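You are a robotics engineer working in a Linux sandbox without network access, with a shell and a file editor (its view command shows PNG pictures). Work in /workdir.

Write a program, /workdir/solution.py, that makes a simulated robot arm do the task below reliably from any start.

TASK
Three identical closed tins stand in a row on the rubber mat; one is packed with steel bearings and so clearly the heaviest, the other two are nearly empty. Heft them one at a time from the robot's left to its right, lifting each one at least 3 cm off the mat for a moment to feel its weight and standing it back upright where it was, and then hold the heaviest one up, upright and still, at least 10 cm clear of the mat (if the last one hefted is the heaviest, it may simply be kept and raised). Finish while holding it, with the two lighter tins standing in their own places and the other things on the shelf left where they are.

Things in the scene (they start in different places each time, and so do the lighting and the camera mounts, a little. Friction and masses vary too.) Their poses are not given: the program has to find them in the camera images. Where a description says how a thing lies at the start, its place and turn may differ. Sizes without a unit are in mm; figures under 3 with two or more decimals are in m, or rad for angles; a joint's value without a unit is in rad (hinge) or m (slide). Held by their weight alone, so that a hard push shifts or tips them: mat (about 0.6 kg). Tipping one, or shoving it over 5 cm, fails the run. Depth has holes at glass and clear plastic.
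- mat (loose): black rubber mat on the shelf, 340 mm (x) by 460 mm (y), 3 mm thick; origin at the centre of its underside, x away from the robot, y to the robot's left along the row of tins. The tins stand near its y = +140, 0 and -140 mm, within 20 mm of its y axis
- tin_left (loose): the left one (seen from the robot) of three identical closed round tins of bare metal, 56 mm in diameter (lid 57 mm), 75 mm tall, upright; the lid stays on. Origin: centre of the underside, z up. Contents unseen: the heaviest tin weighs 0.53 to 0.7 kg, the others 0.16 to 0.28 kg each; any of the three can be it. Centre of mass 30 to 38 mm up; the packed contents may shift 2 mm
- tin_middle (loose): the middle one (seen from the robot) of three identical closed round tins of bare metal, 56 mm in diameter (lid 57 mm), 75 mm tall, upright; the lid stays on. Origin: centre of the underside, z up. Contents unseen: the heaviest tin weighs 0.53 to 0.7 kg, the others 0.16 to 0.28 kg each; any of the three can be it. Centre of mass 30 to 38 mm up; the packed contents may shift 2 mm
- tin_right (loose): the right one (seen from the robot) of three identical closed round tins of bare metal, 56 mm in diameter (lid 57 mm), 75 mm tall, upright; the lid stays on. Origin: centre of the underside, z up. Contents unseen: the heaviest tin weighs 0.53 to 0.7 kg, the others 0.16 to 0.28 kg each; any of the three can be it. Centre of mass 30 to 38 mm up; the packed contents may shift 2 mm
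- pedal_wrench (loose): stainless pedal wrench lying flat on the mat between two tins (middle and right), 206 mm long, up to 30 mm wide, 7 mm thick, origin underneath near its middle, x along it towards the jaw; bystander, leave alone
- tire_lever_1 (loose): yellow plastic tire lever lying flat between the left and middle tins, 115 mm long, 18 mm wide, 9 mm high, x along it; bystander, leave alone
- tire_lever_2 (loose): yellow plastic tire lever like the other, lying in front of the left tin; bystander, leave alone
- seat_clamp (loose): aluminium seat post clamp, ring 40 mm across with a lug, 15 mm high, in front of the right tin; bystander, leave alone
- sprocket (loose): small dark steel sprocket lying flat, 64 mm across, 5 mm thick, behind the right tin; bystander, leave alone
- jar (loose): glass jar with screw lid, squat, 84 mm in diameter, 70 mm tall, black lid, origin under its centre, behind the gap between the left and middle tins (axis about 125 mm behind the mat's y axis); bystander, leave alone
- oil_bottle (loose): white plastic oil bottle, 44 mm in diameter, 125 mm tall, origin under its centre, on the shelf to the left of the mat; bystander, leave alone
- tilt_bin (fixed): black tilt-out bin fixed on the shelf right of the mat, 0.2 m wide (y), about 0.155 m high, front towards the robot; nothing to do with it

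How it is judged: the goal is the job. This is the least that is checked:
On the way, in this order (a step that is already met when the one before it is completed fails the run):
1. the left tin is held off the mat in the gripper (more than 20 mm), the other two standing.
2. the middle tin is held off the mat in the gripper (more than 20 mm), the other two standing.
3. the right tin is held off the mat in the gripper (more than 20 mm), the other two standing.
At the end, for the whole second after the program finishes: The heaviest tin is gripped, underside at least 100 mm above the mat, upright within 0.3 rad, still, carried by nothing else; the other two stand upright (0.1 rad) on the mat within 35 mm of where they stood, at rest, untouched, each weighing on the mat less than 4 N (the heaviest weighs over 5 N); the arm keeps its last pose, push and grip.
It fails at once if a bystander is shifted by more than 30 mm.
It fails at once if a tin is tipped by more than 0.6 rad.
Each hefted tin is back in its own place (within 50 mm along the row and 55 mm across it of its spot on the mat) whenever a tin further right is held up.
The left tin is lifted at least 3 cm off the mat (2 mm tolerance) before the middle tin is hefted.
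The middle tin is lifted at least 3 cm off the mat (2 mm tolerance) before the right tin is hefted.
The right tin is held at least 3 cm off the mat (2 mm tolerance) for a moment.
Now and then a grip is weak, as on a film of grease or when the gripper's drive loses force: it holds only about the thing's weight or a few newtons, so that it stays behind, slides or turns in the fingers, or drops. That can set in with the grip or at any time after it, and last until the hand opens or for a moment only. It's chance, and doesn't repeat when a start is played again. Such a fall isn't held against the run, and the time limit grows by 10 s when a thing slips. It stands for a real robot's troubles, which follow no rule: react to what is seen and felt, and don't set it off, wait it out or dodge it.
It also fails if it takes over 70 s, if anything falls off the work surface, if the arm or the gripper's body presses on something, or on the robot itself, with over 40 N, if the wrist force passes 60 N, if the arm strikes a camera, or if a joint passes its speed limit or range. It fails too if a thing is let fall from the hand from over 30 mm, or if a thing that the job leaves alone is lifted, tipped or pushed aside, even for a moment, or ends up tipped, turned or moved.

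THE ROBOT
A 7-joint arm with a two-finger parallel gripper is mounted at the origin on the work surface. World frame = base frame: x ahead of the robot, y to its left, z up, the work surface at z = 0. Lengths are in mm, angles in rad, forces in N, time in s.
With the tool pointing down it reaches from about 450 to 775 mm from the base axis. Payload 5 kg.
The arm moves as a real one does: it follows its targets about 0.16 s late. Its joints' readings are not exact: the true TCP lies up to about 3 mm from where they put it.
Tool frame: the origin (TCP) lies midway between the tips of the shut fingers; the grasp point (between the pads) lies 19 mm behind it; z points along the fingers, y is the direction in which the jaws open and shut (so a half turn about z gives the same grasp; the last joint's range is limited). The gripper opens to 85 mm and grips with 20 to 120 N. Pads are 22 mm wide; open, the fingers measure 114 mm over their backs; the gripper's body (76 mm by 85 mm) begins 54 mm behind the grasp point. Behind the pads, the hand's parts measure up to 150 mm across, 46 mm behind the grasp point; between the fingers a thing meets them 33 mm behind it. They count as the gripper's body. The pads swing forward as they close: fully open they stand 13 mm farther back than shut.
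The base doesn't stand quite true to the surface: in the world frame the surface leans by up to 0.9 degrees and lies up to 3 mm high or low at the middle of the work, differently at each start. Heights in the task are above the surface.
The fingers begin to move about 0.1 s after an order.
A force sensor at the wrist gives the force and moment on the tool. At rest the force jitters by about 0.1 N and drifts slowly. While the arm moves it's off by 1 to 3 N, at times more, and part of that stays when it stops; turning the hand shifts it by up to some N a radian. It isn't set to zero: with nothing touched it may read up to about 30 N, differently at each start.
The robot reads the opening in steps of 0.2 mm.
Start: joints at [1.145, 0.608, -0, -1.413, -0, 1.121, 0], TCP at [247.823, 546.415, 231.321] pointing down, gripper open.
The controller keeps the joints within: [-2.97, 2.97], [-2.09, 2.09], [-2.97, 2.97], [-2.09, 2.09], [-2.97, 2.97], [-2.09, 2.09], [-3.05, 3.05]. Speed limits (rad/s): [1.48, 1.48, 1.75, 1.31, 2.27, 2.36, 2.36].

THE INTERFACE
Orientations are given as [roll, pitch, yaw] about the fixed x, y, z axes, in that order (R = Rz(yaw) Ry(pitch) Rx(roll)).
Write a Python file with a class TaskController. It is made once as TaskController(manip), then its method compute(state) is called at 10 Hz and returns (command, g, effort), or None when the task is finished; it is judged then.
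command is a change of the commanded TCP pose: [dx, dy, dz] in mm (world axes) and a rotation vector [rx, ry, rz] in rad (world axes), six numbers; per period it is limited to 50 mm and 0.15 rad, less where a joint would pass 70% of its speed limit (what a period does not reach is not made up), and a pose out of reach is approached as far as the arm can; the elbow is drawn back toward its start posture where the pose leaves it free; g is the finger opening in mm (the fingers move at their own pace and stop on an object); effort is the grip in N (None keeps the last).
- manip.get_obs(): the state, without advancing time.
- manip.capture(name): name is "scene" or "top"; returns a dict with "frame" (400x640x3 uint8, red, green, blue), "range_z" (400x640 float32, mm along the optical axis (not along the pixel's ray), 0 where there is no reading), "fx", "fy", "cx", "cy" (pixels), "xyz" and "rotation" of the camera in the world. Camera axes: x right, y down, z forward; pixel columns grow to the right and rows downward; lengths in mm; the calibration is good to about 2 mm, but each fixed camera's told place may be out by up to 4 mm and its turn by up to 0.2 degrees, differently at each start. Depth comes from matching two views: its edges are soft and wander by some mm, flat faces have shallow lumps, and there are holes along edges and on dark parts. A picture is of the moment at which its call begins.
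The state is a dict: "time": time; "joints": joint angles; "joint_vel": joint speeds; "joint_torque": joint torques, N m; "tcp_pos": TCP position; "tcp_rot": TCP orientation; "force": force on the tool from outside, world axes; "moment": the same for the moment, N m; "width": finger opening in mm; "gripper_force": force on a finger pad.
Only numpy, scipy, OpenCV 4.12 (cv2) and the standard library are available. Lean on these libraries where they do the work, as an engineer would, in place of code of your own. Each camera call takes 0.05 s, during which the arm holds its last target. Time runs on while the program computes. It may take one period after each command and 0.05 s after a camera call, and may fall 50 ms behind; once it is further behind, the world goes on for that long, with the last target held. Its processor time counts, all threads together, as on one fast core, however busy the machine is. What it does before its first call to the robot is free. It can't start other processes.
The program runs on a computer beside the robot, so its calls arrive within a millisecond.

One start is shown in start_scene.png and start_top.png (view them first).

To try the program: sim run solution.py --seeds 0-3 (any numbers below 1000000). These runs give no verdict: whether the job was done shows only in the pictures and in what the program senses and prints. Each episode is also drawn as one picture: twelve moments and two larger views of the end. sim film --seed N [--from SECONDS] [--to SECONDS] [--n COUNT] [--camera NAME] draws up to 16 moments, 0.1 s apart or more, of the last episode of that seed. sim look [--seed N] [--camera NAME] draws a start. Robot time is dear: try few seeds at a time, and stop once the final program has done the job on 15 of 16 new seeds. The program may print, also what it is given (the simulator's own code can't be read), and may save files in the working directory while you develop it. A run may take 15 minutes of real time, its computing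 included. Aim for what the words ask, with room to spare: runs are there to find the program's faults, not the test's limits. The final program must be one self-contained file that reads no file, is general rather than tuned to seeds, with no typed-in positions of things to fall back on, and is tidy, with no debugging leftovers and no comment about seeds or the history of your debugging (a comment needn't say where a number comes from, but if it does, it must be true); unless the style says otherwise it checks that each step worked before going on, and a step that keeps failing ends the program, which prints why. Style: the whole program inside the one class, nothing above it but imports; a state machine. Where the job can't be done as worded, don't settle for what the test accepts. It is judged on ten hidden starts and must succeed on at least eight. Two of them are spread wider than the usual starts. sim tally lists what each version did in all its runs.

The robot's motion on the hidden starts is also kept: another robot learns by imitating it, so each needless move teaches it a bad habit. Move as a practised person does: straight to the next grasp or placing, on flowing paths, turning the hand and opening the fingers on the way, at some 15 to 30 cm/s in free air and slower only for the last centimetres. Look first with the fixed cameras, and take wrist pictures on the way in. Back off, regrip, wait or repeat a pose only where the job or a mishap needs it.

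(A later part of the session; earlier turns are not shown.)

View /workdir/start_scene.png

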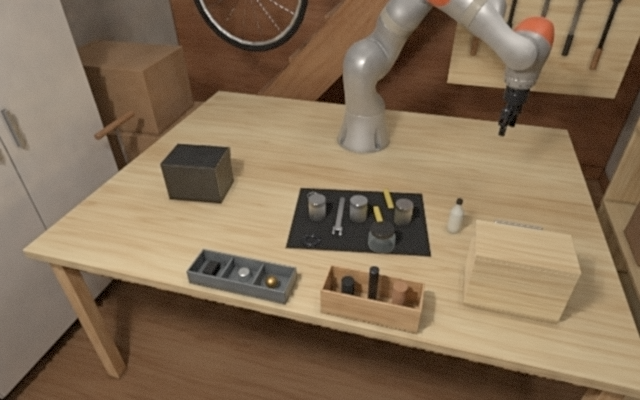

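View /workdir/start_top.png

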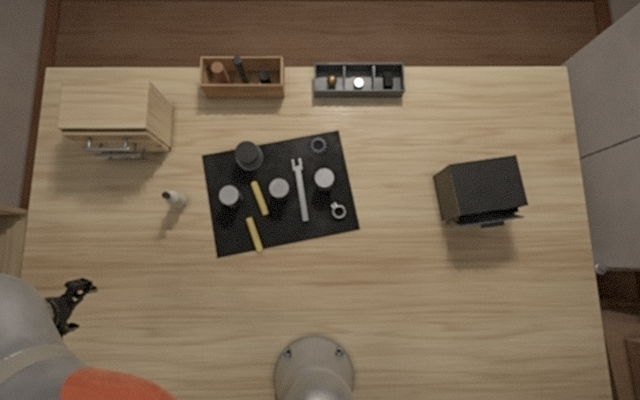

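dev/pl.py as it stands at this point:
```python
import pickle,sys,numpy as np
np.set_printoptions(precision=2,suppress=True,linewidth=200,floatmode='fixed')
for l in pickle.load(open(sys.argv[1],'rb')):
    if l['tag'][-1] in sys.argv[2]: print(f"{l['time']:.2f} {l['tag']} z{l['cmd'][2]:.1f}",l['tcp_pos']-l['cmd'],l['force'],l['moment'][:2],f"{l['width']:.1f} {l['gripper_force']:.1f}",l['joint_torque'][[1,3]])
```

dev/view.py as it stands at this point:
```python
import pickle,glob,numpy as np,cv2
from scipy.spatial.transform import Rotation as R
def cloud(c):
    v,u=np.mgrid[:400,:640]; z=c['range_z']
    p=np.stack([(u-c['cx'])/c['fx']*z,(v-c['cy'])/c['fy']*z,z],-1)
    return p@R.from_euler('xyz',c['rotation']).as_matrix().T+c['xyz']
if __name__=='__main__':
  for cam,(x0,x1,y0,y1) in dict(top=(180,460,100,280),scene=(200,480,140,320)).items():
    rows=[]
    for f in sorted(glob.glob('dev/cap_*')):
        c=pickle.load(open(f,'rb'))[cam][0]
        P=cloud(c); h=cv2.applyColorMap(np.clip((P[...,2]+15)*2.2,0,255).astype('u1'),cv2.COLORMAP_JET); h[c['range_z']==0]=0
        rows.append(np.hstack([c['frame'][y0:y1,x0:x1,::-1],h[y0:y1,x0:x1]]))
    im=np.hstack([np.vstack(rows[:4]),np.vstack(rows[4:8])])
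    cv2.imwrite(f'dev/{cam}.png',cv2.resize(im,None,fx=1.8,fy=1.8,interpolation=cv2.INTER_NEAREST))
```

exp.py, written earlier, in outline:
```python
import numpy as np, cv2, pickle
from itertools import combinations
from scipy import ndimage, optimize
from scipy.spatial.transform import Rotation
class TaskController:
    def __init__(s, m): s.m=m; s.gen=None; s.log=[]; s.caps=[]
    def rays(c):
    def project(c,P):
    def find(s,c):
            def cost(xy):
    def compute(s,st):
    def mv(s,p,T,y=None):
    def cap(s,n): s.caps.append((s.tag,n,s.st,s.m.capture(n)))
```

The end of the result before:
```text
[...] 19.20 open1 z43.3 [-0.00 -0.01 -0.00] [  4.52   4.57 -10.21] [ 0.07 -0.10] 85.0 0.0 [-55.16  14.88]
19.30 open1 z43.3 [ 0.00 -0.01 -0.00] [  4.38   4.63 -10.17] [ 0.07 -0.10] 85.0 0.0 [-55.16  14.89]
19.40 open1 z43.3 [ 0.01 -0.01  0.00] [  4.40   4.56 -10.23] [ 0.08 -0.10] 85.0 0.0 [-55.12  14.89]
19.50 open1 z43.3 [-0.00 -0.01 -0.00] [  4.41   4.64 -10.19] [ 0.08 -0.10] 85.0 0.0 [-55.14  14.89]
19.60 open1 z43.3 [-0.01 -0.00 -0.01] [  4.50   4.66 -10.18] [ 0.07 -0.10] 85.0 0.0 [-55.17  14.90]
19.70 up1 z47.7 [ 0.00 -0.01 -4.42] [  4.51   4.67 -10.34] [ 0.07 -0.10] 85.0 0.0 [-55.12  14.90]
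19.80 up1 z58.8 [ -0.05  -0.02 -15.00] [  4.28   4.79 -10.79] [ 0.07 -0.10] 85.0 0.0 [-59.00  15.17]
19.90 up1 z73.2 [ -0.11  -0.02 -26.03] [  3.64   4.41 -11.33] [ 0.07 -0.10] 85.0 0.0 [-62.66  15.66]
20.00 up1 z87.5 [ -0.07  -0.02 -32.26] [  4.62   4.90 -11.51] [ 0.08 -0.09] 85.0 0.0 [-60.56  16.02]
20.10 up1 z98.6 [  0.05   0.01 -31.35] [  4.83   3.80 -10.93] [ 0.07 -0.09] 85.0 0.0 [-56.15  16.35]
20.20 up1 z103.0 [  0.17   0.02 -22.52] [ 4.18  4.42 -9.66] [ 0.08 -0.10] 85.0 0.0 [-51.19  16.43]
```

```bash
cd /workdir; python3 dev/pl.py dev/log_326733.pkl 012 | grep -E 'close|lift' | awk 'NR%1==0' | cut -c1-110; cat > dev/v2.py <<'E'
import pickle,glob,numpy as np,cv2,sys
sys.path.insert(0,'.')
from view import cloud
from exp import TaskController as T
rows=[]
for f in sorted(glob.glob('dev/exp_*')):
    log,caps,tins=pickle.load(open(f,'rb'))
    for i in range(3):
        F=lambda t,a,b:np.mean([np.r_[l['force'],l['moment']] for l in log if l['tag']==f'{t}{i}'][a:b],0)
        print(f,i,'w',(F('lift',-4,None)-F('down',-3,None)).round(3),(F('lift',-4,None)-F('open',3,5))[2].round(2),'close',(F('close',5,6)-F('down',-3,None))[:3].round(1),'set',(F('lower',-1,None)-F('down',-3,None))[:3].round(1))
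    r=[];r2=[]
    for tag,n,st,c in caps:
        if tag in('close0','lift0','lift1','lift2','high') and (n=='scene' or tag=='lift1'):
            i=2 if tag=='high' else int(tag[-1]); v,u=T.project(c,tins[i]).astype(int)
            P=cloud(c); h=cv2.applyColorMap(np.clip((P[...,2]+15)*1.3,0,255).astype('u1'),cv2.COLORMAP_JET); h[c['range_z']==0]=0
            r.append(c['frame'][v-50:v+30,u-30:u+30,::-1]); r2.append(h[v-50:v+30,u-30:u+30])
    rows+=[np.hstack(r),np.hstack(r2)]
cv2.imwrite('dev/a.png',cv2.resize(np.vstack(rows),None,fx=3,fy=3,interpolation=cv2.INTER_NEAREST))
E
python3 dev/v2.py
```

View /workdir/dev/a.png

View /workdir/pics/film_16_1.png

```text
4.10 close0 z42.3 [0.00 0.00 0.00] [ 0.26 -5.63 -2.89] [-0.03  0.05] 85.0 0.0 [-69.23  20.34]
4.25 close0 z42.3 [0.00 0.00 0.00] [ 0.31 -5.68 -2.86] [-0.03  0.04] 85.0 0.0 [-69.27  20.33]
4.35 close0 z42.3 [ 0.00 -0.01  0.00] [ 0.23 -5.57 -2.78] [-0.03  0.05] 72.8 0.0 [-69.28  20.39]
4.45 close0 z42.3 [ 0.34 -0.44  0.18] [  1.94 -11.29   2.43] [-1.26 -0.37] 58.5 2.9 [-66.07  19.21]
4.55 close0 z42.3 [ 0.38 -0.40  0.46] [ -0.71 -12.36  11.12] [-1.48  0.16] 55.7 39.8 [-61.33  18.24]
4.65 close0 z42.3 [ 0.39 -0.40  0.46] [ -0.71 -12.51  11.01] [-1.48  0.16] 55.7 39.8 [-61.47  18.22]
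4.75 close0 z42.3 [ 0.39 -0.40  0.46] [ -0.65 -12.36  10.91] [-1.49  0.16] 55.7 39.8 [-61.57  18.29]
4.85 close0 z42.3 [ 0.39 -0.40  0.46] [ -0.60 -12.43  10.82] [-1.49  0.15] 55.7 39.8 [-61.58  18.31]
4.95 close0 z42.3 [ 0.39 -0.41  0.46] [ -0.63 -12.54  10.80] [-1.50  0.14] 55.7 39.8 [-61.60  18.22]
5.05 close0 z42.3 [ 0.39 -0.41  0.46] [ -0.67 -12.51  10.71] [-1.50  0.14] 55.7 39.8 [-61.61  18.34]
5.15 lift0 z45.9 [ 0.38 -0.42 -3.10] [ -0.64 -12.53  10.76] [-1.51  0.14] 55.7 39.8 [-61.70  18.33]
5.30 lift0 z54.7 [  0.29  -0.41 -11.77] [ 1.63 -7.23 -6.72] [-0.25 -0.17] 55.5 43.0 [-72.51  20.87]
5.40 lift0 z66.3 [ -0.29  -0.15 -21.18] [-0.20 -6.23 -9.82] [-0.03  0.09] 55.5 43.4 [-79.19  23.25]
5.50 lift0 z77.9 [ -0.29  -0.12 -26.23] [-0.09 -6.34 -9.23] [-0.05  0.08] 55.5 43.5 [-77.29  23.13]
5.60 lift0 z86.7 [ -0.20  -0.08 -25.47] [-0.15 -5.29 -9.12] [-0.04  0.07] 55.5 43.4 [-74.02  23.09]
5.70 lift0 z90.3 [ -0.11  -0.04 -18.35] [-0.28 -6.17 -8.46] [-0.04  0.07] 55.5 43.5 [-70.39  22.76]
5.80 lift0 z90.3 [-0.04 -0.01 -9.10] [ 0.30 -5.97 -7.55] [-0.03  0.07] 55.5 43.5 [-66.72  22.28]
5.90 lift0 z90.3 [-0.04 -0.02 -3.46] [-0.32 -5.61 -7.50] [-0.04  0.06] 55.5 43.5 [-66.74  22.51]
6.00 lift0 z90.3 [-0.10 -0.05 -1.24] [-0.56 -6.18 -7.84] [-0.04  0.07] 55.5 43.5 [-69.71  23.11]
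6.10 lift0 z90.3 [-0.16 -0.07 -0.56] [-0.09 -5.83 -8.14] [-0.05  0.07] 55.5 43.5 [-71.02  23.34]
6.20 lift0 z90.3 [-0.17 -0.09 -0.34] [-0.16 -5.76 -8.30] [-0.05  0.07] 55.5 43.5 [-71.48  23.49]
6.30 lift0 z90.3 [-0.19 -0.08 -0.28] [-0.13 -5.88 -8.43] [-0.04  0.07] 55.5 43.5 [-71.61  23.51]
6.40 lift0 z90.3 [-0.18 -0.09 -0.26] [-0.22 -5.88 -8.32] [-0.04  0.08] 55.5 43.5 [-71.54  23.51]
6.50 lift0 z90.3 [-0.18 -0.08 -0.25] [-0.21 -5.87 -8.38] [-0.04  0.07] 55.5 43.5 [-71.62  23.43]
6.60 lift0 z90.3 [-0.18 -0.09 -0.25] [-0.14 -5.79 -8.43] [-0.04  0.07] 55.5 43.5 [-71.62  23.47]
6.70 lift0 z90.3 [-0.18 -0.08 -0.25] [-0.20 -5.89 -8.40] [-0.04  0.07] 55.5 43.5 [-71.57  23.50]
6.80 lift0 z90.3 [-0.19 -0.10 -0.26] [-0.20 -5.81 -8.51] [-0.04  0.07] 55.5 43.5 [-71.61  23.47]
6.90 lift0 z90.3 [-0.19 -0.09 -0.25] [-0.21 -5.83 -8.39] [-0.04  0.07] 55.5 43.5 [-71.64  23.39]
13.60 close1 z41.2 [0.00 0.01 0.01] [ 0.26 -6.01 -2.46] [-0.03  0.04] 85.0 0.0 [-69.01  20.22]
13.75 close1 z41.2 [0.00 0.00 0.01] [ 0.23 -6.04 -2.43] [-0.03  0.05] 85.0 0.0 [-69.04  20.26]
13.85 close1 z41.2 [ 0.01 -0.01  0.01] [ 1.55 -9.92  0.04] [-0.83 -0.22] 72.8 1.7 [-68.53  19.93]
13.95 close1 z41.2 [ 0.16 -0.22  0.11] [ 0.83 -8.39 -0.29] [-0.55 -0.12] 58.5 1.3 [-67.50  19.52]
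14.05 close1 z41.2 [ 0.23 -0.18  0.30] [-0.28 -8.80  5.26] [-0.53  0.17] 54.7 40.9 [-64.18  18.58]
14.15 close1 z41.2 [ 0.24 -0.19  0.30] [-0.31 -8.84  5.22] [-0.54  0.18] 54.7 40.9 [-64.37  18.54]
14.25 close1 z41.2 [ 0.23 -0.19  0.29] [-0.37 -8.80  5.32] [-0.55  0.18] 54.7 40.9 [-64.33  18.55]
14.35 close1 z41.2 [ 0.23 -0.20  0.29] [-0.33 -8.88  5.27] [-0.54  0.18] 54.7 40.9 [-64.36  18.56]
14.45 close1 z41.2 [ 0.24 -0.20  0.30] [-0.50 -8.88  5.34] [-0.55  0.18] 54.7 40.9 [-64.37  18.64]
14.55 close1 z41.2 [ 0.23 -0.19  0.29] [-0.38 -8.85  5.22] [-0.54  0.17] 54.7 40.9 [-64.25  18.55]
14.65 lift1 z44.8 [ 0.23 -0.18 -3.26] [-0.35 -8.95  5.28] [-0.55  0.17] 54.7 40.9 [-64.26  18.60]
14.80 lift1 z53.7 [  0.10  -0.15 -11.92] [ 0.17 -6.01 -5.97] [-0.04  0.08] 54.7 42.6 [-73.99  21.48]
14.90 lift1 z65.2 [ -0.20  -0.04 -21.06] [ 0.11 -6.14 -6.26] [-0.03  0.06] 54.7 42.6 [-76.57  22.04]
15.00 lift1 z76.8 [ -0.19  -0.04 -26.09] [ 0.56 -6.59 -5.64] [-0.04  0.06] 54.7 42.6 [-74.90  22.05]
15.10 lift1 z85.7 [ -0.10  -0.03 -25.33] [-0.24 -6.75 -5.21] [-0.04  0.05] 54.7 42.6 [-71.77  21.97]
15.20 lift1 z89.2 [ -0.01   0.00 -18.21] [-0.03 -6.40 -5.98] [-0.04  0.05] 54.7 42.6 [-68.12  21.65]
15.30 lift1 z89.2 [ 0.06  0.02 -8.97] [-0.12 -5.44 -4.85] [-0.03  0.05] 54.7 42.6 [-64.57  21.28]
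15.40 lift1 z89.2 [ 0.06  0.01 -3.33] [ 0.46 -6.01 -4.20] [-0.03  0.05] 54.7 42.6 [-64.52  21.39]
15.50 lift1 z89.2 [ 0.00  0.00 -1.11] [ 0.35 -6.08 -5.01] [-0.03  0.06] 54.7 42.6 [-67.44  22.05]
15.60 lift1 z89.2 [-0.05 -0.01 -0.42] [ 0.05 -6.15 -5.38] [-0.03  0.06] 54.7 42.6 [-68.69  22.34]
15.70 lift1 z89.2 [-0.08 -0.02 -0.20] [ 0.06 -6.23 -5.53] [-0.04  0.06] 54.7 42.6 [-69.15  22.40]
15.80 lift1 z89.2 [-0.09 -0.03 -0.14] [ 0.10 -6.05 -5.49] [-0.04  0.06] 54.7 42.6 [-69.14  22.25]
15.90 lift1 z89.2 [-0.09 -0.03 -0.12] [ 0.08 -6.05 -5.48] [-0.03  0.06] 54.7 42.6 [-69.29  22.37]
16.00 lift1 z89.2 [-0.09 -0.02 -0.12] [ 0.01 -6.09 -5.53] [-0.03  0.06] 54.7 42.6 [-69.26  22.31]
16.10 lift1 z89.2 [-0.09 -0.03 -0.11] [ 0.07 -6.04 -5.42] [-0.03  0.05] 54.7 42.6 [-69.31  22.38]
16.20 lift1 z89.2 [-0.10 -0.03 -0.12] [-0.08 -6.05 -5.51] [-0.03  0.06] 54.7 42.6 [-69.25  22.32]
16.30 lift1 z89.2 [-0.09 -0.02 -0.11] [-0.01 -6.01 -5.53] [-0.04  0.06] 54.7 42.6 [-69.32  22.34]
16.40 lift1 z89.2 [-0.09 -0.02 -0.11] [ 0.06 -6.09 -5.52] [-0.03  0.06] 54.7 42.6 [-69.28  22.35]
23.10 close2 z40.5 [0.00 0.01 0.01] [ 0.10 -5.82 -2.34] [-0.03  0.04] 85.0 0.0 [-70.19  20.71]
23.25 close2 z40.5 [ 0.00 -0.00  0.01] [ 0.10 -5.88 -2.33] [-0.03  0.04] 85.0 0.0 [-70.17  20.71]
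23.35 close2 z40.5 [ 0.01 -0.01  0.00] [ 0.86 -8.87 -0.16] [-0.62 -0.14] 72.8 1.3 [-69.85  20.40]
23.45 close2 z40.5 [ 0.13 -0.19  0.11] [ 0.77 -7.77 -0.45] [-0.45 -0.09] 58.5 1.1 [-68.75  19.84]
23.55 close2 z40.5 [ 0.21 -0.28  0.25] [ 0.05 -9.05  3.73] [-0.66  0.08] 54.5 41.1 [-66.29  18.95]
23.65 close2 z40.5 [ 0.22 -0.30  0.26] [-0.07 -9.05  3.54] [-0.65  0.09] 54.5 41.1 [-66.31  18.91]
23.75 close2 z40.5 [ 0.21 -0.28  0.25] [ 0.01 -8.98  3.56] [-0.65  0.08] 54.5 41.1 [-66.32  19.00]
23.85 close2 z40.5 [ 0.22 -0.28  0.26] [ 0.05 -9.08  3.58] [-0.65  0.09] 54.5 41.1 [-66.27  18.93]
23.95 close2 z40.5 [ 0.22 -0.29  0.26] [ 0.05 -8.90  3.59] [-0.66  0.08] 54.5 41.1 [-66.29  19.01]
24.05 close2 z40.5 [ 0.22 -0.28  0.26] [-0.01 -9.04  3.55] [-0.65  0.08] 54.5 41.1 [-66.20  18.95]
24.15 lift2 z44.1 [ 0.21 -0.29 -3.30] [ 0.08 -9.04  3.53] [-0.66  0.08] 54.5 41.1 [-66.31  18.95]
24.30 lift2 z53.0 [  0.06  -0.18 -11.95] [ 0.24 -5.92 -5.11] [-0.03  0.06] 54.3 42.4 [-74.76  21.73]
24.40 lift2 z64.5 [ -0.19  -0.00 -21.05] [ 0.06 -5.96 -6.19] [-0.04  0.07] 54.3 42.5 [-77.38  22.29]
24.50 lift2 z76.1 [ -0.17   0.00 -26.08] [ 1.19 -6.13 -5.78] [-0.03  0.05] 54.3 42.5 [-75.69  22.32]
24.60 lift2 z85.0 [ -0.09  -0.00 -25.32] [-0.26 -6.00 -5.28] [-0.03  0.06] 54.3 42.5 [-72.58  22.19]
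24.70 lift2 z88.5 [  0.01  -0.00 -18.19] [ 0.25 -5.12 -4.78] [-0.03  0.05] 54.3 42.5 [-69.04  21.87]
24.80 lift2 z88.5 [ 0.09 -0.00 -8.95] [ 0.41 -5.76 -4.33] [-0.04  0.05] 54.3 42.5 [-65.45  21.47]
24.90 lift2 z88.5 [ 0.09 -0.00 -3.31] [ 0.56 -5.99 -4.27] [-0.04  0.05] 54.3 42.5 [-65.36  21.62]
25.00 lift2 z88.5 [ 0.01  0.01 -1.10] [ 0.51 -6.06 -4.67] [-0.03  0.05] 54.3 42.5 [-68.38  22.19]
25.10 lift2 z88.5 [-0.04 -0.00 -0.40] [ 0.47 -5.95 -4.72] [-0.04  0.05] 54.3 42.5 [-69.64  22.46]
25.20 lift2 z88.5 [-0.06 -0.00 -0.19] [ 0.37 -5.89 -4.70] [-0.04  0.05] 54.3 42.5 [-70.06  22.53]
25.30 lift2 z88.5 [-0.07 -0.01 -0.12] [ 0.34 -5.80 -4.72] [-0.03  0.06] 54.3 42.5 [-70.14  22.51]
25.40 lift2 z88.5 [-0.08 -0.00 -0.10] [ 0.36 -5.83 -4.75] [-0.03  0.06] 54.3 42.5 [-70.12  22.51]
25.50 lift2 z88.5 [-0.08 -0.01 -0.09] [ 0.32 -5.90 -4.82] [-0.04  0.05] 54.3 42.5 [-70.11  22.60]
25.60 lift2 z88.5 [-0.07 -0.00 -0.09] [ 0.35 -5.76 -4.69] [-0.03  0.05] 54.3 42.5 [-70.19  22.56]
25.70 lift2 z88.5 [-0.07 -0.01 -0.09] [ 0.37 -5.83 -4.78] [-0.03  0.05] 54.3 42.5 [-70.15  22.59]
25.80 lift2 z88.5 [-0.08 -0.01 -0.10] [ 0.36 -5.79 -4.76] [-0.03  0.05] 54.3 42.5 [-70.21  22.50]
25.90 lift2 z88.5 [-0.08 -0.00 -0.10] [ 0.34 -5.79 -4.68] [-0.03  0.05] 54.3 42.5 [-70.10  22.57]
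dev/exp_317376.pkl 0 w [ 0.146  0.226 -2.335  0.01  -0.006 -0.003] -2.19 close [-1.6  3.   9.3] set [ 0.1 -0.1 -1.9]
dev/exp_317376.pkl 1 w [ 0.376 -0.111 -1.779  0.004 -0.01  -0.003] -2.16 close [-3.8  1.1 18.4] set [-1.4 -1.5  6.9]
dev/exp_317376.pkl 2 w [ 8.100e-02  3.200e-01 -5.652e+00  5.000e-03 -1.300e-02  4.000e-03] -5.78 close [-2.2  5.9 12. ] set [-0.5 -0.2 -1.8]
dev/exp_318596.pkl 0 w [-0.047  0.21  -2.327  0.006 -0.007 -0.003] -1.95 close [-2.1 -1.5 10.5] set [ 0.   0.  -2.2]
dev/exp_318596.pkl 1 w [-1.020e-01  3.660e-01 -2.015e+00 -6.000e-03 -1.000e-02  2.000e-03] -2.16 close [-2.  -3.   9.4] set [-0.1 -0.2 -0.8]
dev/exp_318596.pkl 2 w [ 2.370e-01  4.300e-01 -5.788e+00  8.000e-03 -2.700e-02  1.000e-03] -6.03 close [-2.4 -4.3 15.2] set [-2.7 -0.4  6.9]
dev/exp_326733.pkl 0 w [-5.320e-01 -2.050e-01 -5.652e+00 -1.000e-02  2.100e-02 -4.000e-03] -6.03 close [-1.1 -6.9 13.8] set [-4.9 -2.2  9.6]
dev/exp_326733.pkl 1 w [-1.970e-01 -4.500e-02 -3.058e+00  2.000e-03  1.500e-02 -3.000e-03] -3.09 close [-0.5 -2.8  7.7] set [-1.7 -0.6  3. ]
dev/exp_326733.pkl 2 w [ 2.580e-01  1.400e-02 -2.369e+00 -1.000e-03  1.200e-02  0.000e+00] -2.23 close [-0.2 -3.2  5.9] set [-0.4 -0.3  1.1]
dev/exp_327376.pkl 0 w [ 3.110e-01  4.700e-02 -1.934e+00 -1.000e-03 -1.000e-03 -8.000e-03] -2.06 close [-2.5 -2.8 10.6] set [-0.  -0.2 -0.7]
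dev/exp_327376.pkl 1 w [ 4.400e-02  1.710e-01 -1.995e+00  4.000e-03  2.000e-03 -1.000e-03] -1.84 close [-3.8 -2.1 15.6] set [-2.  -0.4  5.9]
dev/exp_327376.pkl 2 w [-1.220e-01 -9.100e-02 -6.098e+00 -4.000e-03 -1.000e-03 -3.000e-03] -5.99 close [-5.1 -5.7 19.2] set [-3.6 -0.2  9.2]
```

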